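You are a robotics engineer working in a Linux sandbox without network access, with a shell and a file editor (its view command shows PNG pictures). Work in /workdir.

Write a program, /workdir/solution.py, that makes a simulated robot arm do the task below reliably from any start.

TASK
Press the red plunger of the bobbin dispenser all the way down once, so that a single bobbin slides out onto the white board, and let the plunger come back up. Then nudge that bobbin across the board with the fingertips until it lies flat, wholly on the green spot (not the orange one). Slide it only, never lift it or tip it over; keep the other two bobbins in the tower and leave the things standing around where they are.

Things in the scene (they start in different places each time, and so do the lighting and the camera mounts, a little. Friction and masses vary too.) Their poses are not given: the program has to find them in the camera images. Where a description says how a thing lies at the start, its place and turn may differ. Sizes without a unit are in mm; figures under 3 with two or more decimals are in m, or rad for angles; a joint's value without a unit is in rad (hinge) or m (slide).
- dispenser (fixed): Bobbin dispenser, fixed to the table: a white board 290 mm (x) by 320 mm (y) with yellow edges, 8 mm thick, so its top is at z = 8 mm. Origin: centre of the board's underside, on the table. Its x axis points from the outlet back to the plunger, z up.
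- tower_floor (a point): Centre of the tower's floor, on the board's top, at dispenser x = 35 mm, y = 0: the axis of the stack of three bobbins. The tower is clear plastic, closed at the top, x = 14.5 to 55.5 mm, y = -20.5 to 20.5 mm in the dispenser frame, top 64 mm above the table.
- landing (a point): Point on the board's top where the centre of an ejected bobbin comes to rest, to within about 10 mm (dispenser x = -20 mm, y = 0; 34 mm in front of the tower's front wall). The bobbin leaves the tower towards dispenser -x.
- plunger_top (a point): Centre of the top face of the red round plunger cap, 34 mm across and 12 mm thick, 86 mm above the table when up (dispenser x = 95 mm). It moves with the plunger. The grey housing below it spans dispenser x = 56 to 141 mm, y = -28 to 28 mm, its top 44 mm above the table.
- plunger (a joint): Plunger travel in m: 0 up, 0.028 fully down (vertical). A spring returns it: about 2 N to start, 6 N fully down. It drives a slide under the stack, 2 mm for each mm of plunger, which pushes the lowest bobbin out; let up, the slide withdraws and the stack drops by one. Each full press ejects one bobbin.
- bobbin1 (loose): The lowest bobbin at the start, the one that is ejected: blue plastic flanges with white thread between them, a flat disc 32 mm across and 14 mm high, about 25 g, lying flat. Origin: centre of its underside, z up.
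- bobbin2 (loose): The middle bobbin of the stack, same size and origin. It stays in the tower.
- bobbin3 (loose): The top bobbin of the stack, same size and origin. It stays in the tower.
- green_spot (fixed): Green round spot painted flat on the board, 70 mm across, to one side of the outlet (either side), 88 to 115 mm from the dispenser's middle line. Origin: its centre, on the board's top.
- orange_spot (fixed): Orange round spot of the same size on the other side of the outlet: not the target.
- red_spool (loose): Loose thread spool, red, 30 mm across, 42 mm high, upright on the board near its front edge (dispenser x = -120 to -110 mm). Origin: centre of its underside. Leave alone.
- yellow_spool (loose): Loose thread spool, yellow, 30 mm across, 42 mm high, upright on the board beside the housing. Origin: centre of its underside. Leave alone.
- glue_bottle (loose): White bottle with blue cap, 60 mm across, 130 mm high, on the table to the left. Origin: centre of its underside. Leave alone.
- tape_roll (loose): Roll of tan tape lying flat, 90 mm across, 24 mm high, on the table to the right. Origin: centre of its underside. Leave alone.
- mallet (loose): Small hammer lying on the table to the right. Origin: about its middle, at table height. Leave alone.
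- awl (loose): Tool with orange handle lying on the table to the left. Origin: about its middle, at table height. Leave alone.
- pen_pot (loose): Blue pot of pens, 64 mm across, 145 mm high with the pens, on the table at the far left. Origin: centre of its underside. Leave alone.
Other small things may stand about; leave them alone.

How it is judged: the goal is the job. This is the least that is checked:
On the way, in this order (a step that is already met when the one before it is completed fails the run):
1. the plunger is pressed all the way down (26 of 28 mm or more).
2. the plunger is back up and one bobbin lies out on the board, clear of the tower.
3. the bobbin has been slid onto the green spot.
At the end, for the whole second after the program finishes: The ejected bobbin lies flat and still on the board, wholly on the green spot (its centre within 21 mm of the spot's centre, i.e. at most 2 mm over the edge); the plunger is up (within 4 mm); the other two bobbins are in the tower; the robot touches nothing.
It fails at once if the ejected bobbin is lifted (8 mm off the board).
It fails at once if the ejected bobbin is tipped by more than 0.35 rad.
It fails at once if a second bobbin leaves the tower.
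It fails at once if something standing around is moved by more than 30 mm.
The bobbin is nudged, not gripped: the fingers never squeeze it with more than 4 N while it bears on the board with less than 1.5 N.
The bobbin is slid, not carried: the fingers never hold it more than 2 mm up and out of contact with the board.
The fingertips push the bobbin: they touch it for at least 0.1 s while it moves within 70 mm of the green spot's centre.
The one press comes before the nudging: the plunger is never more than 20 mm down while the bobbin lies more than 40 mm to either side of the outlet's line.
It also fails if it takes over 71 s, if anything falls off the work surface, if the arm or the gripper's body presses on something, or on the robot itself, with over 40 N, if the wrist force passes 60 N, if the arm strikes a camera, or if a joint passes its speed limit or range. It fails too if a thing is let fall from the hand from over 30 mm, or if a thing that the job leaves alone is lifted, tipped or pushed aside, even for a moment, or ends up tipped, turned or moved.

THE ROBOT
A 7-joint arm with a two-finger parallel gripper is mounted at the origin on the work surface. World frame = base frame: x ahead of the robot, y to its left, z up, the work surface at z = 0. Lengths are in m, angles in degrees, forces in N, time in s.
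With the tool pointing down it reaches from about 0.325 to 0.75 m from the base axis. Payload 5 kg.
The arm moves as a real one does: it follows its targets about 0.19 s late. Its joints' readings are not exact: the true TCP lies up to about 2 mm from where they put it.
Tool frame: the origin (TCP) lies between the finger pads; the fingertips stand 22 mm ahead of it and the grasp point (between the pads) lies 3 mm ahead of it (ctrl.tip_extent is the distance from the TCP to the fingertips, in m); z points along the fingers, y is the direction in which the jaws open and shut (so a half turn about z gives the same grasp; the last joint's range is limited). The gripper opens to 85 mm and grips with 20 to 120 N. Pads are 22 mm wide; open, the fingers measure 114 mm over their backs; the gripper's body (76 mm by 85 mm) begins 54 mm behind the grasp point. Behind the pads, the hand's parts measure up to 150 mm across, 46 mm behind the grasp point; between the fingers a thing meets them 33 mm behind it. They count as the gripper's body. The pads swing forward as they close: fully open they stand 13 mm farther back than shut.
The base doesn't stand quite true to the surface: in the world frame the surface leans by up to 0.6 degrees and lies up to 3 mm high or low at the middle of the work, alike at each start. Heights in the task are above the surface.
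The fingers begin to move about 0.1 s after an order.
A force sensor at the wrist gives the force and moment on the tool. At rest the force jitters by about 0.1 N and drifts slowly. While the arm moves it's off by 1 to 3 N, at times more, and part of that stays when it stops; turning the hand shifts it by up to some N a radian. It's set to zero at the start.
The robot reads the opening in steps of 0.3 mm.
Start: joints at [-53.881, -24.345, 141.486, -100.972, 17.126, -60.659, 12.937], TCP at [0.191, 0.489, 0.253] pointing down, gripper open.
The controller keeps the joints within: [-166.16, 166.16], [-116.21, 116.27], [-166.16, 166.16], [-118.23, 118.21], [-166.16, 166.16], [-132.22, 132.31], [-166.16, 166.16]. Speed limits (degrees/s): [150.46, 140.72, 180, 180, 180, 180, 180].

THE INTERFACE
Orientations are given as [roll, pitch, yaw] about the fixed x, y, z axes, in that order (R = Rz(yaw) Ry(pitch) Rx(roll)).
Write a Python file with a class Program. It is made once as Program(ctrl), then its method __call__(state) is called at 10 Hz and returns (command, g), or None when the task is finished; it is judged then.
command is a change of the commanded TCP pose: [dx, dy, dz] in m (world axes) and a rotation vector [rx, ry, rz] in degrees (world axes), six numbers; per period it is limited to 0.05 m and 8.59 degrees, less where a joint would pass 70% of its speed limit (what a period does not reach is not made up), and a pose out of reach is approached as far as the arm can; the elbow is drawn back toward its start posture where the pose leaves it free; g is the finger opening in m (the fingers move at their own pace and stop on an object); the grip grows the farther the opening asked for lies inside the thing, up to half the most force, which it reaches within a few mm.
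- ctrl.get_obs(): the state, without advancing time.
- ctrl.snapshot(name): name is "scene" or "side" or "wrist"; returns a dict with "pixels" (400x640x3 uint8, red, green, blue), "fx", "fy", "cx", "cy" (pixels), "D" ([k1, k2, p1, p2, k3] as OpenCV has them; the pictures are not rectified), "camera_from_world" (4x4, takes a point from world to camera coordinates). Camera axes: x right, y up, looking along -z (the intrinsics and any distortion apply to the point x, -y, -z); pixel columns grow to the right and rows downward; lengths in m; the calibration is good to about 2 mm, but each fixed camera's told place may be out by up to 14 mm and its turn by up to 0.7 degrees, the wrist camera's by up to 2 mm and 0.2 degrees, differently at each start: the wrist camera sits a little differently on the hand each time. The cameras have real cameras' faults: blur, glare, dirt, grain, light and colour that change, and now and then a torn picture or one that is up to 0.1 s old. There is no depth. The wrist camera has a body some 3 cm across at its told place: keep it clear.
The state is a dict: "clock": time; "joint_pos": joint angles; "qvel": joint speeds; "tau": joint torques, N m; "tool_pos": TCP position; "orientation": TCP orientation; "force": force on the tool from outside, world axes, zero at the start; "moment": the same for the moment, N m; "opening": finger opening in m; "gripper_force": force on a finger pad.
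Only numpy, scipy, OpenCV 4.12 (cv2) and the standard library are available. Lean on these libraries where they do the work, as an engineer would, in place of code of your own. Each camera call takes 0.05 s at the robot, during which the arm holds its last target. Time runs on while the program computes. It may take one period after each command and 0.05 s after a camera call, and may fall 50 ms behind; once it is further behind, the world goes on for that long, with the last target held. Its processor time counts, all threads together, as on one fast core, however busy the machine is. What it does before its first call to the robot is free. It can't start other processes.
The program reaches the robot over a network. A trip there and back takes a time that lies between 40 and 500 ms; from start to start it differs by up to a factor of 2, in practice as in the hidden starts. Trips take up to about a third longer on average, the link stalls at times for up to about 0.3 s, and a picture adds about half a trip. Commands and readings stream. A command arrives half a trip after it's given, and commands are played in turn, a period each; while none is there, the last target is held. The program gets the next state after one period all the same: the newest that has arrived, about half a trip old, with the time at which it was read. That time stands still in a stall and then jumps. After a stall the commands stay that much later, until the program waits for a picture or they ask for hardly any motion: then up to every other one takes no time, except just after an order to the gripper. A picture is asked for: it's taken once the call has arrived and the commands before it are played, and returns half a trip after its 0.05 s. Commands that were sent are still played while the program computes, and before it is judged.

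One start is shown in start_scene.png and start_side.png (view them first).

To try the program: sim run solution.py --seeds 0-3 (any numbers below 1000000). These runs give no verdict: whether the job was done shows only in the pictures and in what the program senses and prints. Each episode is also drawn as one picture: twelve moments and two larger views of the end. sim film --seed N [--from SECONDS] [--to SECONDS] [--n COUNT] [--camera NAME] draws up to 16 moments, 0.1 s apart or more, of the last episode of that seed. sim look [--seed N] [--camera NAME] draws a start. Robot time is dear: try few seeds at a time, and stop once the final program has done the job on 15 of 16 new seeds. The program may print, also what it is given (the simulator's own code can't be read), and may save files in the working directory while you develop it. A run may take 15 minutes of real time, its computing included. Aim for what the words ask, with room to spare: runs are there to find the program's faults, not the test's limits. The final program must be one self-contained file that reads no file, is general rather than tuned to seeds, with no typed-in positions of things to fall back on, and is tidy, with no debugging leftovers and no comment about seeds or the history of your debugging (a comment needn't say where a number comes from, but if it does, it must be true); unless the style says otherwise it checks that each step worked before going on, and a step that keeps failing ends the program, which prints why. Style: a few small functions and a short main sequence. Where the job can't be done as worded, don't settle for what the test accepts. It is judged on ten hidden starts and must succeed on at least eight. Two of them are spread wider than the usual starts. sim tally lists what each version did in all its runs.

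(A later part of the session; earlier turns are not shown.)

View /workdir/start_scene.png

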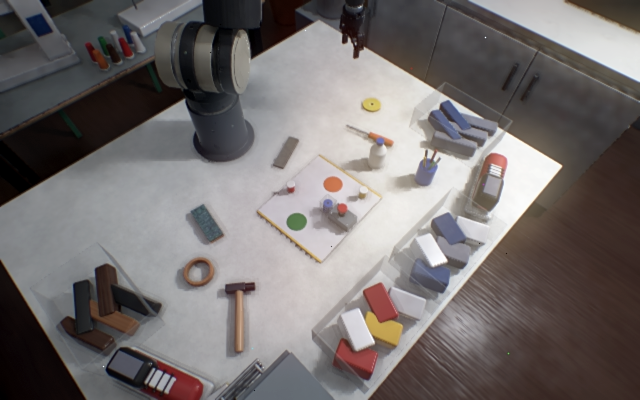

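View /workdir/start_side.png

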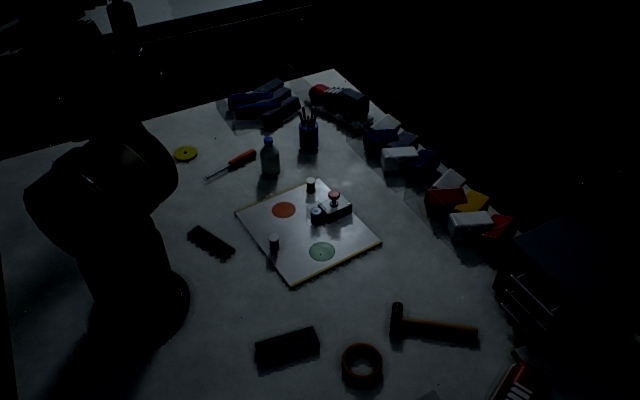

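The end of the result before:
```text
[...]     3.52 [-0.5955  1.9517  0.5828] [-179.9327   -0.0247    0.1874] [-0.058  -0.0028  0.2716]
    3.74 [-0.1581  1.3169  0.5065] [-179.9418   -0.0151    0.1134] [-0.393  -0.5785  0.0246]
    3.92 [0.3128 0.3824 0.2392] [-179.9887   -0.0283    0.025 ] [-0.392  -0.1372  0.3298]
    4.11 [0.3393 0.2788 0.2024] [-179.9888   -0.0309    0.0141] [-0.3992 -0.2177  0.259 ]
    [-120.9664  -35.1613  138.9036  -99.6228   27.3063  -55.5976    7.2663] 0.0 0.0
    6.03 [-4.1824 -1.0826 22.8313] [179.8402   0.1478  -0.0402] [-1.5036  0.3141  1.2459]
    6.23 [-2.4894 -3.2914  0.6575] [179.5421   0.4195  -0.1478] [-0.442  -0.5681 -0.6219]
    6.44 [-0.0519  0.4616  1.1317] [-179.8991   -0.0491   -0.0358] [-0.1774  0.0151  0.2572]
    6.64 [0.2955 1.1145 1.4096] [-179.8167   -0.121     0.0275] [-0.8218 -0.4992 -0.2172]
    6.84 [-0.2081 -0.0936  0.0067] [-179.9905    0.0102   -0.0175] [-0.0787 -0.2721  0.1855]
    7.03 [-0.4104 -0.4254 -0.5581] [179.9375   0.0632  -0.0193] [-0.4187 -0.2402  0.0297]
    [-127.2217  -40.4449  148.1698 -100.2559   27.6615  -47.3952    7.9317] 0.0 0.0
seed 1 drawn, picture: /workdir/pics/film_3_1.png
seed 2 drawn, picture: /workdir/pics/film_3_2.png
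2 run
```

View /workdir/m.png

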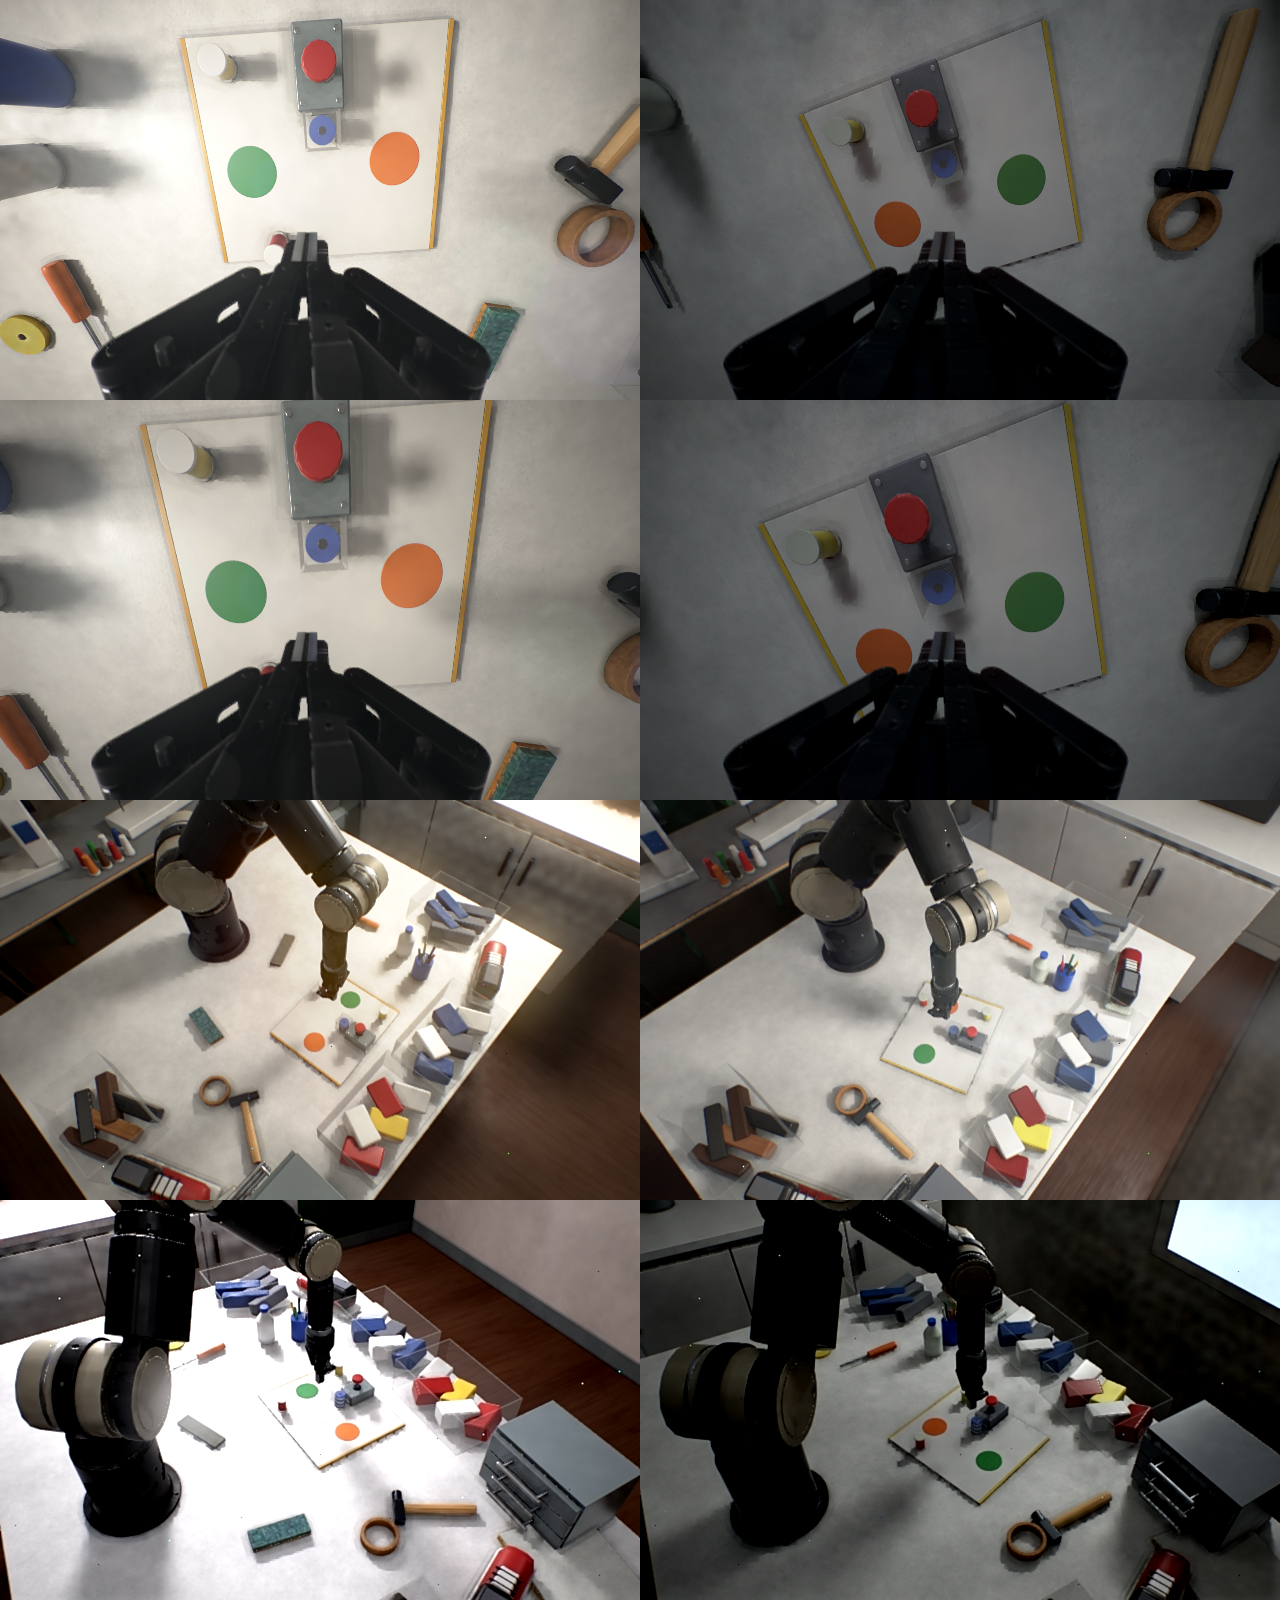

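```bash
cd /workdir; cat > solution.py <<'E'
"""Eject one bobbin from the dispenser and nudge it onto the green spot.

The fingers stay shut and point down throughout: their tips press the plunger,
and the flat back of one fingertip pushes the bobbin. Steps that take time are
generators which yield one command per control period. Units: m, degrees, N, s.
"""
from collections import namedtuple

import cv2
import numpy as np
from scipy.ndimage import map_coordinates
from scipy.optimize import least_squares
from scipy.spatial.transform import Rotation

# Round, level faces to look for: colour, radius, height above the table.
Disc = namedtuple("Disc", "name colour radius height")
BOARD_TOP = 0.008
GREEN_SPOT = Disc("green spot", "green", 0.035, BOARD_TOP)
ORANGE_SPOT = Disc("orange spot", "orange", 0.035, BOARD_TOP)
CAP = Disc("raised plunger cap", "red", 0.017, 0.086)
STACK_OF_THREE = Disc("stack in the tower", "blue", 0.016, 0.050)
STACK_OF_TWO = Disc("rest of the stack", "blue", 0.016, 0.036)
BOBBIN = Disc("ejected bobbin", "blue", 0.016, 0.022)

# What was found of the dispenser: centres (x, y) and its x axis, world frame.
Dispenser = namedtuple("Dispenser", "cap tower landing green axis")
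CAP_TO_TOWER = 0.060
TOWER_TO_LANDING = 0.055
PLUNGER_TRAVEL = 0.028

PERIOD = 0.1
SHUT = 0.0
VIEW_HEIGHT = 0.135      # fingertips above the table when looking at the board
HEIGHT_DOUBT = 0.007     # how far a height may be off until it has been felt
STOP_FORCE = 11.0        # well above the spring's 6 N: the plunger is on its stop
BUMP_FORCE = 20.0        # a free move has hit something
FINGER_BACK = 0.007      # from the tool axis to the back of a shut fingertip
PUSH_HEIGHT = 0.006      # fingertips above the board when pushing
PUSH_GAP = 0.008         # between finger and bobbin before and after a stroke
MAX_STROKE = 0.060
ON_SPOT = 0.008          # bobbin this near the spot's centre needs no more pushing
LAST_STROKE_TIME = 56.0  # no stroke starts later than this


class StepFailed(Exception):
    """A step did not work; the message says why."""


# ---------------------------------------------------------------- vision

def top_view(picture, centre, half_width, height, cell):
    """Resample a level square around centre; columns run along x, rows along y."""
    n = int(half_width / cell)
    corner = centre - n * cell
    world_from_grid = np.array([[cell, 0, corner[0]], [0, cell, corner[1]], [0, 0, height], [0, 0, 1]])
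    ray_from_grid = np.diag([1, -1, -1]) @ np.asarray(picture["camera_from_world"])[:3] @ world_from_grid
    lens = np.array([[picture["fx"], 0, picture["cx"]], [0, picture["fy"], picture["cy"]], [0, 0, 1]])
    maps = cv2.initUndistortRectifyMap(lens, np.asarray(picture["D"], float), np.linalg.inv(ray_from_grid),
                                       np.eye(3), (2 * n + 1, 2 * n + 1), cv2.CV_32FC1)
    return cv2.remap(picture["pixels"], *maps, cv2.INTER_LINEAR), corner


def colour_strength(view, colour):
    """How strongly each cell has the colour, whatever the light's level and tint."""
    rgb = cv2.GaussianBlur(view.astype(np.float32), (0, 0), 1.2)
    rgb /= np.median(rgb[::4, ::4], axis=(0, 1)) + 1
    r, g, b = cv2.split(rgb)
    excess = {"red": r - g - abs(g - b), "orange": np.minimum(r - g, 3 * (g - b)),
              "green": g - np.maximum(r, b), "blue": b - np.maximum(r, g)}[colour]
    return np.clip(excess / (r + g + b + 0.2), 0, None)


def best_blob(strength, radius, reach):
    """The cell within reach of the middle whose disc stands out most from the ring around it."""
    def distances(n):
        return np.hypot(*np.mgrid[-n:n + 1, -n:n + 1])

    r = distances(int(1.4 * radius)) / radius
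    inside, ring = r < 0.95, (r > 1.1) & (r < 1.4)
    contrast = cv2.filter2D(strength, -1, inside / inside.sum() - 1.5 * ring / ring.sum())
    allowed = (distances(len(strength) // 2) <= reach).astype(np.uint8)
    _, best, _, cell = cv2.minMaxLoc(contrast, allowed)
    return np.array(cell, float), best


def fit_rim(strength, centre, radius):
    """Fit a circle to the colour's edge: its centre, its radius and the share of the rim seen."""
    angles = np.linspace(0, 2 * np.pi, 60, endpoint=False)
    rays = np.column_stack([np.cos(angles), np.sin(angles)])
    steps = radius * np.linspace(0.65, 1.35, 43)
    x, y = centre[:, None, None] + rays.T[:, :, None] * steps
    slope = np.gradient(map_coordinates(strength, [y, x], order=3, prefilter=False), axis=1)
    rim = centre + rays * steps[slope.argmin(axis=1), None]
    fit = least_squares(lambda c: np.linalg.norm(rim - c[:2], axis=1) - c[2], [*centre, radius],
                        loss="cauchy", f_scale=0.03 * radius, max_nfev=20)
    return fit.x[:2], fit.x[2], np.mean(abs(fit.fun) < 0.08 * radius)


def find_disc(picture, disc, near, reach):
    """World (x, y) of the disc's centre within reach of near, or None if it is not seen."""
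    radius = 14
    cell = disc.radius / radius
    view, corner = top_view(picture, near, reach + 3 * disc.radius, disc.height, cell)
    strength = colour_strength(view, disc.colour)
    guess, contrast = best_blob(strength, radius, reach / cell)
    centre, size, seen = fit_rim(strength, guess, radius)
    if contrast < 0.012 or seen < 0.55 or abs(size / radius - 1) > 0.13:
        return None
    return corner + centre * cell


def find_spots(picture, near, reach):
    """Centres of the green and the orange spot, or None."""
    green = find_disc(picture, GREEN_SPOT, near, reach)
    orange = None if green is None else find_disc(picture, ORANGE_SPOT, green, 0.26)
    return None if orange is None else np.array([green, orange])


def find_dispenser(picture, spots):
    """The dispenser's layout in a picture from above, given the spots' rough places, or None."""
    green = find_disc(picture, GREEN_SPOT, spots[0], 0.06)
    cap = find_disc(picture, CAP, spots.mean(axis=0), 0.19)
    tower = None if cap is None else find_disc(picture, STACK_OF_THREE, cap, CAP_TO_TOWER + 0.01)
    if green is None or tower is None or abs(np.linalg.norm(cap - tower) - CAP_TO_TOWER) > 0.006:
        return None
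    axis = unit(cap - tower)
    return Dispenser(cap, tower, tower - TOWER_TO_LANDING * axis, green, axis)


def unit(vector):
    return vector / np.linalg.norm(vector)


def heading(vector):
    return np.degrees(np.arctan2(vector[1], vector[0]))


# ---------------------------------------------------------------- motion

class Robot:
    """Keeps the latest state and the commanded place of the fingertips and yaw of the hand."""

    def __init__(self, ctrl):
        self.ctrl = ctrl
        self.state = ctrl.get_obs()
        self.table = 0.0  # world z of the table at the dispenser, felt during the press
        self.target, self.yaw = self.tip, self.state["orientation"][2]

    @property
    def tip(self):
        hand = Rotation.from_euler("xyz", self.state["orientation"], degrees=True)
        return self.state["tool_pos"] + hand.apply([0, 0, self.ctrl.tip_extent])

    def step(self, shift=(0, 0, 0), turn=0.0):
        """The command for one period."""
        self.target, self.yaw = self.target + shift, self.yaw + turn
        return np.array([*shift, 0, 0, turn], float), SHUT

    def wait(self, seconds):
        for _ in range(round(seconds / PERIOD)):
            yield self.step()

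    def glide(self, xy=None, height=None, yaw=None, speed=0.12, guarded=True):
        """Send a smooth straight move at the given mean speed; what is not given stays."""
        goal = np.append(self.target[:2] if xy is None else xy,
                         self.target[2] if height is None else self.table + height)
        shift, turn = goal - self.target, 0.0 if yaw is None else yaw - self.yaw
        seconds = max(np.linalg.norm(shift) / speed, abs(turn) / 35, 0.7)
        t = np.linspace(0, 1, round(seconds / PERIOD) + 1)
        for share in np.diff(t ** 3 * (10 - 15 * t + 6 * t ** 2)):
            if guarded:
                self.check_free()
            yield self.step(shift * share, turn * share)

    def check_free(self):
        if np.linalg.norm(self.state["force"]) > BUMP_FORCE:
            raise StepFailed("the hand bumped into something")

    def settle(self):
        """Wait for the arm to rest at its target; returns whether it did."""
        calm = 0
        for _ in range(30):
            self.check_free()
            calm = calm + 1 if np.linalg.norm(self.tip - self.target) < 0.002 else 0
            if calm == 3:
                return True
            yield self.step()
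        return False

    def move(self, xy=None, height=None, yaw=None, speed=0.12):
        """Glide and arrive, making up for any motion that the controller dropped."""
        for _ in range(3):
            yield from self.glide(xy, height, yaw, speed)
            if (yield from self.settle()):
                return
            xy, height, yaw = self.target[:2], self.target[2] - self.table, self.yaw
            self.target, self.yaw = self.tip, self.state["orientation"][2]
        raise StepFailed("the arm does not reach its target")

    def look(self, what, finder, cameras=("wrist",) * 4):
        """Take pictures until the finder returns something."""
        for camera in cameras:
            found = finder(self.ctrl.snapshot(camera))
            yield self.step()
            if found is not None:
                return found
        raise StepFailed(f"cannot see the {what}")

    def look_for(self, disc, near, reach):
        disc = disc._replace(height=disc.height + self.table)
        return (yield from self.look(disc.name, lambda picture: find_disc(picture, disc, near, reach)))


# ---------------------------------------------------------------- the job

def view_from_above(robot, point, axis):
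    """Hold the hand so that the wrist camera sees the point just ahead of the fingers."""
    yield from robot.move(point - 0.01 * axis, VIEW_HEIGHT, heading(axis))


def survey(robot):
    """Find the board with a fixed camera, then the dispenser's parts with the wrist camera."""
    arm_base, arm_reach = np.zeros(2), 0.8
    spots = yield from robot.look("two spots", lambda picture: find_spots(picture, arm_base, arm_reach),
                                  ("scene", "side") * 3)
    yield from robot.move(spots.mean(axis=0), yaw=heading(spots.mean(axis=0)), speed=0.22)
    rough = yield from robot.look("dispenser", lambda picture: find_dispenser(picture, spots))
    yield from view_from_above(robot, rough.landing, rough.axis)
    return (yield from robot.look("dispenser", lambda picture: find_dispenser(picture, spots)))


def press_to_stop(robot, free_force):
    """Creep down until the force shows the plunger's stop; returns the fingertips' z there."""
    lowest = CAP.height - PLUNGER_TRAVEL - 2 * HEIGHT_DOUBT
    clock = None
    while robot.state["force"][2] - free_force < STOP_FORCE:
        if robot.target[2] < lowest:
            raise StepFailed("the plunger's stop was not felt")
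        fresh, clock = robot.state["clock"] != clock, robot.state["clock"]
        yield robot.step((0, 0, -0.002 * PERIOD if fresh else 0))
    bottom = robot.tip[2]
    yield from robot.wait(0.3)
    return bottom


def eject(robot, dispenser):
    """Press the plunger to its stop once and let it up; returns where the bobbin lies."""
    yield from robot.move(dispenser.cap, CAP.height + 2 * HEIGHT_DOUBT)
    free_force = robot.state["force"][2]
    yield from robot.glide(height=CAP.height - PLUNGER_TRAVEL + HEIGHT_DOUBT, speed=0.018)
    bottom = yield from press_to_stop(robot, free_force)
    robot.table = bottom - (CAP.height - PLUNGER_TRAVEL)
    yield from robot.glide(height=CAP.height + 2 * HEIGHT_DOUBT, speed=0.025, guarded=False)
    yield from view_from_above(robot, dispenser.landing, dispenser.axis)
    yield from robot.look_for(CAP, dispenser.cap, 0.005)
    return (yield from robot.look_for(BOBBIN, dispenser.landing - 0.01 * dispenser.axis, 0.03))


def stroke(robot, dispenser, bobbin):
    """Push the bobbin part of the way to the green spot; returns where it then lies."""
    distance = np.linalg.norm(dispenser.green - bobbin)
    along = unit(dispenser.green - bobbin)
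    goal = bobbin + along * distance / np.ceil(distance / MAX_STROKE)
    across = np.array([along[1], -along[0]])
    yaw = heading(across if across @ dispenser.axis > 0 else -across)
    touching = BOBBIN.radius + FINGER_BACK
    start = bobbin - along * (touching + PUSH_GAP)

    low = robot.target[2] - robot.table < BOBBIN.height
    already_behind = low and unit(bobbin - robot.target[:2]) @ along > np.cos(np.radians(25))
    if not already_behind:
        if low:
            yield from robot.glide(height=CAP.height)
        yield from robot.glide(start, CAP.height, yaw, speed=0.08)
    yield from robot.move(start, BOARD_TOP + PUSH_HEIGHT, yaw, speed=0.045)
    yield from robot.glide(goal - along * touching, speed=0.025)
    yield from robot.move(goal - along * (touching + PUSH_GAP))
    return (yield from robot.look_for(BOBBIN, goal, 0.035))


def nudge(robot, dispenser, bobbin):
    while np.linalg.norm(dispenser.green - bobbin) > ON_SPOT and robot.state["clock"] < LAST_STROKE_TIME:
        bobbin = yield from stroke(robot, dispenser, bobbin)
    return bobbin


def inspect(robot, dispenser, bobbin):
    """Lift the hand clear and check the result from above."""
    yield from robot.move(height=VIEW_HEIGHT, speed=0.09)
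    bobbin = yield from robot.look_for(BOBBIN, bobbin, 0.02)
    miss = np.linalg.norm(dispenser.green - bobbin)
    if miss > GREEN_SPOT.radius - BOBBIN.radius:
        raise StepFailed(f"the bobbin is still {miss * 1000:.0f} mm from the green spot's centre")
    print(f"Done: the bobbin lies {miss * 1000:.1f} mm from the green spot's centre.")


def job(robot):
    try:
        dispenser = yield from survey(robot)
        bobbin = yield from eject(robot, dispenser)
        bobbin = yield from nudge(robot, dispenser, bobbin)
        yield from inspect(robot, dispenser, bobbin)
    except StepFailed as reason:
        print(f"Stopped: {reason}.")
        yield from robot.glide(height=max(VIEW_HEIGHT, robot.target[2]), speed=0.06, guarded=False)


class Program:
    def __init__(self, ctrl):
        cv2.setNumThreads(1)
        self.robot = Robot(ctrl)
        self.commands = job(self.robot)

    def __call__(self, state):
        self.robot.state = state
        return next(self.commands, None)
E
cat > dev/off.py <<'E'
import sys,glob,pickle,time; sys.path.insert(0,'/workdir')
import numpy as np, solution as S, cv2
cv2.setNumThreads(1)
np.set_printoptions(precision=4,suppress=True)
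bb,fr=S.best_blob,S.fit_rim
def b(*a): r=bb(*a); print('   contrast %.3f'%r[1],end=''); return r
def f(*a): r=fr(*a); print(' size %.3f seen %.2f'%(r[1]/14,r[2])); return r
S.best_blob,S.fit_rim=b,f
for fn in sorted(glob.glob('dev/p1_*.pkl')):
    l,p=pickle.load(open(fn,'rb'))
    for i in (1,0):
        t=time.time(); sp=S.find_spots(p[i][1],np.zeros(2),.8); print(p[i][0],None if sp is None else sp.ravel(),time.time()-t)
    for i in (2,5):
        t=time.time(); print(S.find_dispenser(p[i][1],sp),time.time()-t)
E
python3 dev/off.py
```

```text
   contrast 0.129 size 0.893 seen 1.00
   contrast 0.179 size 0.940 seen 1.00
side [ 0.5735  0.1416  0.5903 -0.062 ] 0.12741303443908691
   contrast 0.096 size 0.917 seen 1.00
   contrast 0.169 size 0.933 seen 1.00
scene [ 0.5533  0.1376  0.5707 -0.0651] 0.09567618370056152
   contrast 0.074 size 0.957 seen 1.00
   contrast 0.242 size 0.941 seen 1.00
   contrast 0.097 size 0.964 seen 1.00
Dispenser(cap=array([0.6704, 0.0281]), tower=array([0.612 , 0.0242]), landing=array([0.5571, 0.0206]), green=array([0.5572, 0.123 ]), axis=array([0.9978, 0.0659])) 0.037738800048828125
   contrast 0.088 size 0.951 seen 1.00
   contrast 0.349 size 0.940 seen 1.00
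   contrast 0.121 size 0.965 seen 1.00
Dispenser(cap=array([0.6702, 0.0278]), tower=array([0.6119, 0.024 ]), landing=array([0.5571, 0.0205]), green=array([0.5571, 0.1228]), axis=array([0.998 , 0.0637])) 0.03856039047241211
   contrast 0.435 size 0.843 seen 1.00
side None 0.11019635200500488
   contrast 0.116 size 0.896 seen 1.00
   contrast 0.162 size 0.935 seen 1.00
scene [ 0.5197 -0.1445  0.455   0.0373] 0.08224749565124512
   contrast 0.159 size 0.929 seen 1.00
   contrast 0.377 size 0.945 seen 1.00
   contrast 0.120 size 0.990 seen 1.00
Dispenser(cap=array([ 0.5983, -0.0165]), tower=array([ 0.5421, -0.0344]), landing=array([ 0.4897, -0.0511]), green=array([ 0.5137, -0.142 ]), axis=array([0.9527, 0.3038])) 0.036885738372802734
   contrast 0.167 size 0.926 seen 1.00
   contrast 0.501 size 0.949 seen 1.00
   contrast 0.118 size 0.985 seen 1.00
Dispenser(cap=array([ 0.5982, -0.0171]), tower=array([ 0.542 , -0.0346]), landing=array([ 0.4895, -0.051 ]), green=array([ 0.5137, -0.1419]), axis=array([0.9545, 0.2981])) 0.033780813217163086
```

```bash
cd /workdir; python3 - <<'E'
s=open('solution.py').read()
a=s.index('def best_blob'); b=s.index('def fit_rim')
s=s[:a]+'''def blobs(strength, radius, reach):
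    """Cells within reach of the middle whose disc stands out from the ring around it, best first."""
    def distances(n):
        return np.hypot(*np.mgrid[-n:n + 1, -n:n + 1])

    r = distances(int(1.4 * radius)) / radius
    inside, ring = r < 0.95, (r > 1.1) & (r < 1.4)
    contrast = cv2.filter2D(strength, -1, inside / inside.sum() - 1.5 * ring / ring.sum())
    allowed = (distances(len(strength) // 2) <= reach).astype(np.uint8)
    for _ in range(4):
        _, best, _, cell = cv2.minMaxLoc(contrast, allowed)
        if best < 0.012:
            return
        yield np.array(cell, float)
        cv2.circle(allowed, cell, radius, 0, -1)


'''+s[b:]
a=s.index('    guess, contrast = best_blob'); b=s.index('def find_spots')
s=s[:a]+'''    for guess in blobs(strength, radius, reach / cell):
        centre, size, seen = fit_rim(strength, guess, radius)
        if seen > 0.6 and 0.8 < size / radius < 1.12:
            return corner + centre * cell
    return None


'''+s[b:]
open('solution.py','w').write(s)
E
cat > dev/tail.py <<'E'


import pickle as _pk
np.set_printoptions(precision=4,suppress=True,linewidth=200)
_L={'log':[],'pics':[],'calls':[]}; _last={}
_fr,_fd=fit_rim,find_disc
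def fit_rim(*a):
    r=_fr(*a); _last['r']=(round(r[1]/14,3),round(r[2],2)); return r
def find_disc(p,d,near,reach):
    _last['r']=(0,0); r=_fd(p,d,near,reach)
    if not _L['pics'] or _L['pics'][-1] is not p: _L['pics'].append(p)
    _L['calls'].append((len(_L['pics'])-1,tuple(d),near,reach,r))
    print('%.1f'%_last['t'],d.name,r,None if r is None else ((r-near)*1000).round(1),*_last['r']); return r
_P=Program
class Program(_P):
    def __call__(s,st):
        _last['t']=st['clock']; r=_P.__call__(s,st); _L['log'].append((st,s.robot.target.copy(),s.robot.tip))
        if r is None:
            k=int(_L['pics'][0]['pixels'].sum()%100000); print('table %.4f'%s.robot.table,'dump',k)
            _pk.dump(_L,open('/workdir/dev/r_%d.pkl'%k,'wb'))
        return r
E
cat solution.py dev/tail.py > dev/dbg.py; sim run dev/dbg.py --seeds 1
```

```text
seed 1: ran (36.14 s, 0.07 s of it while the program computed)
  peaks (forces smoothed over 0.04 s; joint_speed as a share of its limit): {'wrist_N': 31.64, 'joint_speed': 0.57}
  printed:
    0.0 green spot [ 0.5197 -0.1445] [ 519.7 -144.5] 0.896 1.0
    0.0 orange spot [0.455  0.0373] [-64.8 181.7] 0.935 1.0
    7.0 green spot [ 0.5136 -0.1417] [-6.2  2.8] 0.93 1.0
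    7.0 raised plunger cap [ 0.5979 -0.0161] [110.5  37.5] 0.962 1.0
    7.0 stack in the tower [ 0.5419 -0.0341] [-56.  -18.1] 0.997 1.0
    8.8 green spot [ 0.5131 -0.1417] [-6.6  2.8] 0.927 1.0
    8.8 raised plunger cap [ 0.5971 -0.0165] [109.7  37.1] 0.929 1.0
    8.8 stack in the tower [ 0.5412 -0.0342] [-55.9 -17.8] 0.987 1.0
    21.2 raised plunger cap [ 0.5973 -0.0162] [0.2 0.3] 0.942 1.0
    21.5 ejected bobbin [ 0.489  -0.0508] [9.8 3.1] 1.013 1.0
    27.8 ejected bobbin [ 0.5012 -0.1003] [ 0.2 -4.1] 0.975 0.82
    32.2 ejected bobbin [ 0.5141 -0.145 ] [ 1.  -3.3] 0.986 0.68
    34.4 ejected bobbin [ 0.5145 -0.144 ] [0.5 1. ] 1.033 0.9
    Done: the bobbin lies 2.8 mm from the green spot's centre.
    table -0.0013 dump 38978
seed 1 drawn, picture: /workdir/pics/film_4_1.png
1 run
```

View /workdir/pics/film_4_1.png

```bash
cd /workdir; cat > dev/show.py <<'E'
import sys,pickle,numpy as np,cv2
np.set_printoptions(precision=1,suppress=True,linewidth=200)
L=pickle.load(open('dev/r_%s.pkl'%sys.argv[1],'rb'))
for st,t,tip in L['log']:
    if float(sys.argv[2])<st['clock']<float(sys.argv[3]): print('%.2f'%st['clock'],t*1000,tip*1000,st['force'],round(st['gripper_force'],1))
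im=[p['pixels'] for p in L['pics']]
if len(im)%2: im.append(im[0]*0)
cv2.imwrite('m.png',np.vstack([np.hstack(im[i:i+2]) for i in range(0,len(im),2)])[...,::-1])
E
python3 dev/show.py 38978 10.5 28
```

View /workdir/m.png

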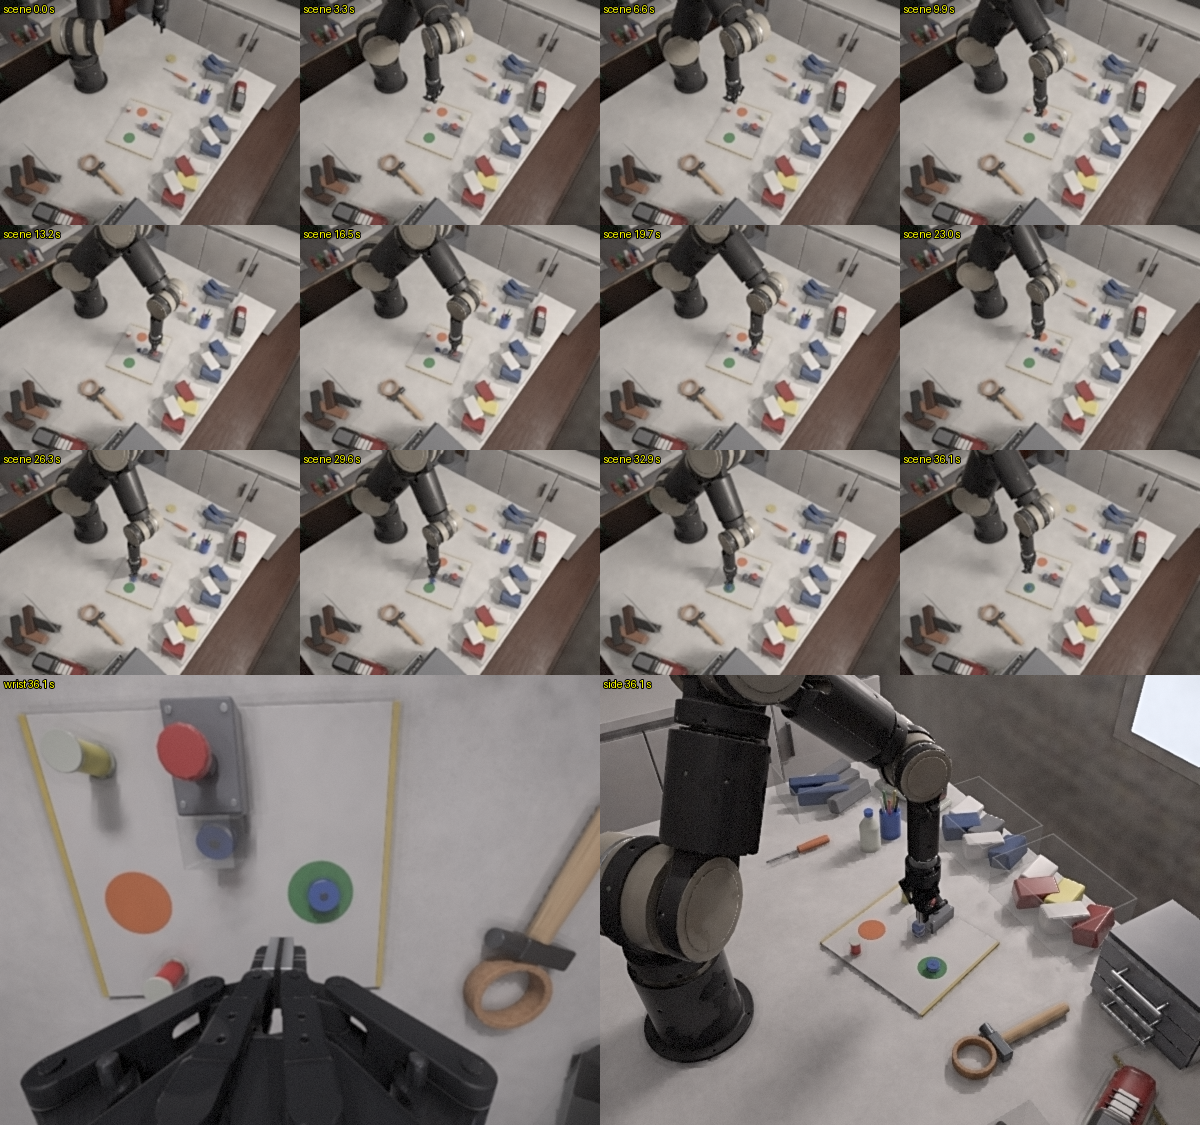

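```text
10.56 [597.1 -16.5 100. ] [594.7 -18.3  98.4] [-1.  -0.7 -0.7] 0.0
10.66 [597.1 -16.5 100. ] [596.6 -16.3 100.5] [-1.1 -0.3  0.1] 0.0
10.77 [597.1 -16.5 100. ] [597.4 -15.2 101.7] [-0.9 -0.1  0. ] 0.0
10.86 [597.1 -16.5 100. ] [597.1 -15.4 101.4] [-1.   0.1  0.2] 0.0
10.97 [597.1 -16.5 100. ] [596.9 -16.  100.6] [-0.8 -0.   0.3] 0.0
11.05 [597.1 -16.5 100. ] [596.9 -16.4 100.1] [-1.  -0.   0.2] 0.0
11.16 [597.1 -16.5  99.7] [596.9 -16.5  99.7] [-0.8 -0.1 -0.2] 0.0
11.25 [597.1 -16.5  98.9] [597.1 -16.4  99.8] [-0.8 -0.1  0. ] 0.0
11.33 [597.1 -16.5  97.7] [597.3 -16.3 100. ] [-0.9  0.1  0.1] 0.0
11.46 [597.1 -16.5  95.9] [597.6 -16.2 100.2] [-0.7 -0.2  0.1] 0.0
11.56 [597.1 -16.5  93.5] [597.5 -16.2  99.9] [-0.8 -0.2  0.1] 0.0
11.65 [597.1 -16.5  90.7] [597.4 -16.3  99.2] [-0.9 -0.4 -0. ] 0.0
11.77 [597.1 -16.5  87.6] [597.4 -16.2  98. ] [-0.8 -0.1  0.2] 0.0
11.85 [597.1 -16.5  84.2] [597.5 -16.2  96.7] [-1.2 -0.3  0.7] 0.0
11.96 [597.1 -16.5  80.8] [597.3 -16.3  94.1] [-0.5 -0.4  0.5] 0.0
12.05 [597.1 -16.5  77.4] [597.2 -16.4  91.3] [-0.4 -0.2  0. ] 0.0
12.16 [597.1 -16.5  74.3] [597.  -16.5  87.8] [-0.7  0.1 -0.2] 0.0
12.26 [597.1 -16.5  71.5] [597.  -16.6  84.6] [-0.8  0.7  1.2] 0.4
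12.37 [597.1 -16.5  69.1] [597.1 -16.6  81. ] [-2.1  1.2  2.7] 1.4
12.46 [597.1 -16.5  67.3] [597.1 -16.6  78.1] [-2.4  2.6  3.7] 1.6
12.56 [597.1 -16.5  66.1] [597.1 -16.6  74.9] [-1.9  1.9  4.1] 1.8
12.66 [597.1 -16.5  65.3] [597.1 -16.6  72.1] [-2.1  2.3  4.4] 1.9
12.76 [597.1 -16.5  65. ] [597.1 -16.6  69.7] [-2.4  2.3  4.9] 2.1
12.85 [597.1 -16.5  65. ] [597.1 -16.5  68. ] [-1.7  2.4  4.5] 2.2
12.95 [597.1 -16.5  64.8] [597.1 -16.5  66.6] [-1.5  1.6  4.8] 2.2
13.06 [597.1 -16.5  64.6] [597.1 -16.4  65.7] [-1.5 -0.1  4.6] 2.2
13.15 [597.1 -16.5  64.4] [597.1 -16.5  65.4] [-1.8  0.7  4.8] 2.2
13.24 [597.1 -16.5  64.2] [597.1 -16.4  65.1] [-1.7  0.2  4.8] 2.3
13.35 [597.1 -16.5  64. ] [597.1 -16.4  64.9] [-1.8  0.1  4.7] 2.3
13.46 [597.1 -16.5  63.8] [597.1 -16.4  64.7] [-1.9  0.1  4.9] 2.3
13.56 [597.1 -16.5  63.6] [597.1 -16.4  64.5] [-2.   0.3  5. ] 2.3
13.66 [597.1 -16.5  63.4] [597.1 -16.4  64.3] [-2.   0.4  4.9] 2.3
13.76 [597.1 -16.5  63.2] [597.1 -16.4  64.1] [-2.2  0.5  4.9] 2.3
13.86 [597.1 -16.5  63. ] [597.1 -16.4  63.9] [-2.2  0.7  4.6] 2.4
13.96 [597.1 -16.5  62.8] [597.1 -16.4  63.7] [-2.5  0.8  4.8] 2.4
14.05 [597.1 -16.5  62.6] [597.1 -16.4  63.5] [-2.5  0.7  4.9] 2.4
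14.15 [597.1 -16.5  62.4] [597.1 -16.4  63.3] [-2.5  0.8  4.9] 2.4
14.26 [597.1 -16.5  62.2] [597.1 -16.4  63.1] [-2.7  0.7  5.2] 2.4
14.36 [597.1 -16.5  62. ] [597.1 -16.4  62.9] [-2.8  1.   5.1] 2.4
14.43 [597.1 -16.5  61.8] [597.1 -16.4  62.7] [-2.7  1.2  4.9] 2.4
14.54 [597.1 -16.5  61.6] [597.1 -16.4  62.5] [-2.7  1.3  5. ] 2.5
14.65 [597.1 -16.5  61.4] [597.1 -16.4  62.3] [-2.7  1.2  5.1] 2.5
14.76 [597.1 -16.5  61.2] [597.1 -16.4  62.1] [-2.7  1.6  5.1] 2.5
14.86 [597.1 -16.5  61. ] [597.1 -16.4  61.9] [-2.7  1.6  5.2] 2.5
14.97 [597.1 -16.5  60.8] [597.1 -16.4  61.6] [-2.9  1.5  5.2] 2.5
15.06 [597.1 -16.5  60.6] [597.1 -16.4  61.5] [-2.7  1.6  5.2] 2.5
15.16 [597.1 -16.5  60.4] [597.1 -16.4  61.3] [-2.9  1.5  5.3] 2.5
15.27 [597.1 -16.5  60.2] [597.1 -16.4  61. ] [-2.9  1.7  5.3] 2.6
15.36 [597.1 -16.5  60. ] [597.1 -16.4  60.9] [-2.8  1.4  5.2] 2.6
15.47 [597.1 -16.5  59.8] [597.1 -16.4  60.6] [-2.8  1.4  5.2] 2.6
15.53 [597.1 -16.5  59.6] [597.1 -16.4  60.5] [-2.9  1.6  5.2] 2.6
15.65 [597.1 -16.5  59.4] [597.1 -16.4  60.3] [-2.9  1.5  5.2] 2.6
15.76 [597.1 -16.5  59.2] [597.1 -16.4  60.1] [-2.9  1.7  5.1] 2.6
15.85 [597.1 -16.5  59. ] [597.1 -16.4  59.9] [-3.   1.6  5.4] 2.6
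15.95 [597.1 -16.5  58.8] [597.1 -16.4  59.7] [-3.   1.5  5.4] 2.6
16.06 [597.1 -16.5  58.6] [597.1 -16.4  59.5] [-3.1  1.4  5.3] 2.7
16.16 [597.1 -16.5  58.4] [597.1 -16.4  59.3] [-3.1  1.6  5.4] 2.7
16.26 [597.1 -16.5  58.2] [597.1 -16.4  59.1] [-3.   1.6  5.5] 2.7
16.36 [597.1 -16.5  58. ] [597.1 -16.4  58.9] [-3.1  1.6  5.6] 2.7
16.47 [597.1 -16.5  57.8] [597.1 -16.4  58.6] [-3.   1.6  5.5] 2.7
16.56 [597.1 -16.5  57.6] [597.1 -16.4  58.5] [-3.1  1.6  5.4] 2.7
16.66 [597.1 -16.5  57.4] [597.1 -16.4  58.3] [-3.1  1.7  5.6] 2.7
16.76 [597.1 -16.5  57.2] [597.1 -16.4  58.1] [-3.1  1.6  5.8] 2.8
16.86 [597.1 -16.5  57. ] [597.1 -16.4  57.9] [-3.   1.7  5.6] 2.8
16.96 [597.1 -16.5  56.8] [597.1 -16.4  57.7] [-3.   1.6  5.9] 2.8
17.07 [597.1 -16.5  56.6] [597.1 -16.4  57.4] [-3.2  1.7  5.7] 2.8
17.16 [597.1 -16.5  56.4] [597.1 -16.4  57.3] [-3.   1.9  5.9] 2.8
17.26 [597.1 -16.5  56.2] [597.1 -16.4  57.1] [-3.2  1.6  5.7] 2.8
17.36 [597.1 -16.5  56. ] [597.1 -16.4  56.9] [-3.   1.7  6.2] 3.1
17.46 [597.1 -16.5  56. ] [597.1 -16.4  56.7] [-4.2  2.7 13.1] 6.4
17.52 [597.1 -16.5  56. ] [597.1 -16.4  56.7] [-4.8  2.8 15.1] 7.5
17.63 [597.1 -16.5  56. ] [597.1 -16.4  56.6] [-6.3  2.9 19.4] 9.6
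17.76 [597.1 -16.5  56.1] [597.1 -16.4  56.6] [-7.3  3.5 23.8] 11.8
17.86 [597.1 -16.5  56.6] [597.1 -16.4  56.5] [-7.5  3.9 26.4] 13.1
17.96 [597.1 -16.5  57.8] [597.1 -16.4  56.5] [-7.8  4.3 28.1] 14.1
18.03 [597.1 -16.5  59.8] [597.1 -16.4  56.5] [-7.8  4.5 29.7] 14.7
18.16 [597.1 -16.5  62.6] [597.1 -16.4  56.5] [-7.7  5.6 30.7] 15.3
18.26 [597.1 -16.5  66.2] [597.2 -16.5  56.6] [-9.8  5.8 23.2] 11.5
18.35 [597.1 -16.5  70.4] [597.2 -16.5  57. ] [-3.7  2.9  5.3] 2.5
18.46 [597.1 -16.5  75. ] [597.1 -16.6  58.3] [0.6 3.7 4.7] 2.4
18.55 [597.1 -16.5  79.7] [596.7 -17.2  60.6] [1.  3.1 4.7] 2.2
18.67 [597.1 -16.5  84.3] [596.5 -17.5  65.1] [-0.3  0.8  3.6] 1.8
18.76 [597.1 -16.5  88.5] [596.5 -17.4  69.3] [-2.1 -2.1  3.3] 1.5
18.87 [597.1 -16.5  92.1] [596.8 -17.1  74.4] [-2.1 -2.   3.1] 1.2
18.96 [597.1 -16.5  95. ] [597.  -16.7  78.7] [-1.6 -1.6  1.5] 0.9
19.06 [597.1 -16.5  97. ] [597.1 -16.5  83.2] [-1.5 -1.4  0.9] 0.7
19.15 [597.1 -16.5  98.2] [597.2 -16.3  87. ] [-1.  -0.8 -0.8] 0.0
19.27 [597.1 -16.5  98.7] [597.2 -16.2  91.3] [-0.4 -0.4 -0.3] 0.0
19.36 [597.1 -16.5  98.7] [597.2 -16.2  94. ] [-0.7 -0.2 -0.3] 0.0
19.46 [596.3 -16.7  99. ] [597.2 -16.3  96.2] [-0.6 -0.5  0.1] 0.0
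19.56 [591.8 -18.2 100.3] [597.1 -16.4  97.5] [-0.8 -0.3 -0.2] 0.0
19.66 [581.9 -21.3 103.3] [597.1 -16.5  98.2] [-1.2 -0.2  0.1] 0.0
19.73 [566.8 -26.1 107.7] [597.1 -16.5  98.4] [-1.1 -0.3 -0.1] 0.0
19.86 [548.2 -32.  113.3] [595.4 -17.1  98.6] [-0.6 -0.2 -0.3] 0.0
19.95 [528.2 -38.4 119.2] [590.9 -19.1  98.8] [-0.3  0.  -0.3] 0.0
20.06 [509.5 -44.3 124.8] [581.1 -22.7 101.1] [-1.8  0.3  0.2] 0.0
20.16 [494.4 -49.1 129.2] [567.9 -26.9 105.5] [-1.1  0.6  0.9] 0.0
20.26 [484.5 -52.3 132.2] [551.3 -32.  111.4] [0.4 0.9 0.2] 0.0
20.37 [480.  -53.7 133.5] [531.7 -37.7 118.6] [-0.8 -0.8  0.7] 0.0
20.46 [479.3 -53.9 133.7] [515.8 -42.2 124.5] [ 0.1 -0.2 -1.4] 0.0
20.56 [479.3 -53.9 133.7] [501.1 -46.1 129.8] [-1.3 -0.5  0.2] 0.0
20.66 [479.3 -53.9 133.7] [490.6 -48.6 133.5] [-1.7 -0.7 -0. ] 0.0
20.76 [479.3 -53.9 133.7] [484.7 -50.2 135.1] [-1.3 -0.4  0. ] 0.0
20.86 [479.3 -53.9 133.7] [481.7 -51.9 134.6] [-1.  -0.5 -0. ] 0.0
20.96 [479.3 -53.9 133.7] [479.8 -54.  133.2] [-1.  -0.2 -0.2] 0.0
21.06 [479.3 -53.9 133.7] [478.9 -55.2 132.5] [-1.  -0.3  0.1] 0.0
21.16 [479.3 -53.9 133.7] [478.9 -55.4 132.7] [-0.7 -0.1 -0.1] 0.0
21.50 [479.3 -53.9 133.7] [479.4 -54.  133.8] [-1.  -0.1  0.1] 0.0
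21.83 [479.3 -53.2 132.6] [479.4 -53.9 133.9] [-0.8 -0.1  0.3] 0.0
21.93 [479.5 -49.1 126.7] [479.4 -53.9 133.9] [-0.9 -0.2 -0. ] 0.0
22.02 [479.9 -41.8 115.7] [479.4 -53.9 133.9] [-0.9 -0.1  0. ] 0.0
22.12 [480.4 -33.  102.8] [479.3 -53.6 133.6] [-0.8 -0.1 -0. ] 0.0
22.22 [480.8 -25.6  91.8] [479.9 -52.6 132.1] [-0.4 -0.4  0.7] 0.0
22.32 [481.  -21.6  85.9] [480.6 -48.3 126.9] [-0.3 -1.4  0.6] 0.0
22.41 [481.1 -20.8  84.7] [480.8 -42.  118. ] [-0.8 -0.7  0. ] 0.0
22.52 [481.1 -20.8  84.6] [480.3 -34.1 104.5] [-1.1 -0.9  0.3] 0.0
22.62 [481.1 -20.8  83.6] [479.4 -28.1  92.4] [-1.2 -0.2  0.1] 0.0
22.73 [481.1 -20.8  81.2] [479.1 -24.8  86.1] [-0.6 -0.7 -0.1] 0.0
22.82 [481.1 -20.8  77.3] [480.1 -22.7  84.8] [-0.7 -0.1  0.2] 0.0
22.93 [481.1 -20.8  71.8] [481.5 -20.6  85.4] [-0.6  0.2  0.6] 0.0
23.02 [481.1 -20.8  64.9] [482.1 -19.5  85.1] [-0.8  0.2  0.2] 0.0
23.12 [481.1 -20.8  57.1] [482.3 -19.2  82.7] [-1.2 -0.1 -0.4] 0.0
23.23 [481.1 -20.8  48.7] [481.9 -19.8  78.3] [-0.5 -0.4  0.3] 0.0
23.32 [481.1 -20.8  40.4] [481.4 -20.5  72.3] [-1.7  0.   0.5] 0.0
23.40 [481.1 -20.8  32.6] [481.1 -20.9  67.1] [-1.2 -0.5  0.4] 0.0
23.52 [481.1 -20.8  25.7] [480.6 -21.3  57.7] [-0.6 -0.2 -0.4] 0.0
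23.62 [481.1 -20.8  20.2] [480.2 -21.6  49.6] [-1.2 -0.8  0.2] 0.0
23.73 [481.1 -20.8  16.3] [480.5 -21.5  41.6] [-2.  -0.4 -0.4] 0.0
23.82 [481.1 -20.8  13.9] [480.6 -21.4  34.5] [-0.6 -1.2  0. ] 0.0
23.93 [481.1 -20.8  12.9] [480.6 -21.4  26.5] [-0.7 -0.3 -0.1] 0.0
24.02 [481.1 -20.8  12.7] [480.6 -21.4  21.6] [-0.7  0.4 -0.2] 0.0
24.12 [481.1 -20.8  12.7] [480.8 -21.3  17.9] [-1.  -0.1  0.1] 0.0
24.22 [481.1 -20.8  12.7] [481.  -21.   15.3] [-1.2  0.1  0.3] 0.0
24.32 [481.1 -20.8  12.7] [481.1 -20.8  13.8] [-0.8 -0.4  0.1] 0.0
24.43 [481.1 -20.8  12.7] [481.3 -20.7  13.4] [-0.8 -0.2 -0. ] 0.0
24.52 [481.1 -20.9  12.7] [481.4 -20.5  13.3] [-0.8 -0.  -0.1] 0.0
24.62 [481.2 -21.2  12.7] [481.4 -20.5  13.2] [-1.   0.1 -0.1] 0.0
24.73 [481.4 -21.9  12.7] [481.3 -20.6  13. ] [-0.8  0.1  0.2] 0.0
24.82 [481.7 -23.2  12.7] [481.2 -20.8  12.9] [-0.9  0.   0. ] 0.0
24.93 [482.2 -25.2  12.7] [481.1 -20.9  12.8] [-0.9 -0.   0.1] 0.0
25.02 [482.9 -27.7  12.7] [481.3 -21.1  12.8] [-0.7 -0.1  0.2] 0.0
25.13 [483.7 -30.8  12.7] [481.6 -21.7  12.8] [-0.6  0.3  0.2] 0.0
25.23 [484.7 -34.5  12.7] [482.2 -22.8  12.8] [-0.9  0.   0.2] 0.0
25.32 [485.8 -38.6  12.7] [482.5 -24.7  12.8] [-0.8  0.1  0.4] 0.0
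25.41 [486.9 -42.9  12.7] [482.9 -26.7  12.7] [-0.8  0.   0.2] 0.0
25.52 [488.1 -47.4  12.7] [483.7 -30.3  12.7] [-0.9 -0.1 -0.5] 0.0
25.62 [489.3 -51.9  12.7] [484.6 -33.8  12.7] [-0.6 -0.1 -0.2] 0.0
25.73 [490.5 -56.3  12.7] [485.6 -37.8  12.7] [-0.7 -0.6 -0.3] 0.0
25.83 [491.6 -60.4  12.7] [486.8 -42.4  12.7] [-0.6  0.1  0.5] 0.0
25.93 [492.5 -64.   12.7] [487.9 -46.5  12.7] [-0.5  0.3  0.2] 0.0
26.02 [493.4 -67.2  12.7] [489.  -50.9  12.7] [-0.8  0.1  0.1] 0.0
26.12 [494.  -69.7  12.7] [490.2 -55.3  12.7] [-0.9  0.2 -0.3] 0.0
26.20 [494.5 -71.6  12.7] [491.  -58.4  12.7] [-0.6  0.3 -0.2] 0.0
26.32 [494.9 -72.9  12.7] [492.2 -63.   12.7] [-0.5  0.2 -0.1] 0.0
26.43 [495.1 -73.7  12.7] [493.1 -66.5  12.7] [-1.  -0.3 -0.4] 0.0
26.52 [495.2 -74.   12.7] [493.8 -68.9  12.7] [-1.1 -0.4 -0.2] 0.0
26.62 [495.2 -74.   12.7] [494.3 -70.9  12.7] [-1.1 -0.  -0.3] 0.0
26.73 [495.1 -73.8  12.7] [494.7 -72.3  12.7] [-1.2 -0.   0.2] 0.0
26.80 [494.9 -72.9  12.7] [494.9 -73.   12.7] [-1.2 -0.2  0.3] 0.0
26.80 [494.4 -71.2  12.7] [494.9 -73.   12.7] [-1.2 -0.2  0.3] 0.0
27.02 [493.9 -69.1  12.7] [495.1 -73.6  12.7] [-0.9  0.1 -0.1] 0.0
27.12 [493.4 -67.4  12.7] [495.1 -73.6  12.7] [-0.9  0.1  0. ] 0.0
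27.22 [493.2 -66.5  12.7] [495.1 -73.6  12.7] [-0.9 -0.2  0.1] 0.0
27.32 [493.1 -66.3  12.7] [494.6 -72.4  12.6] [-0.8 -0.3  0.1] 0.0
27.40 [493.1 -66.3  12.7] [493.9 -71.2  12.4] [-0.9  0.1  0.1] 0.0
27.52 [493.1 -66.3  12.7] [493.5 -68.6  12.4] [-0.9 -0.5  0.3] 0.0
27.62 [493.1 -66.3  12.7] [493.4 -66.9  12.7] [-0.7 -0.1  0.2] 0.0
27.73 [493.1 -66.3  12.7] [493.3 -66.2  12.8] [-0.8 -0.   0.1] 0.0
27.83 [493.1 -66.3  12.7] [493.2 -66.2  12.8] [-0.8 -0.1  0.2] 0.0
```

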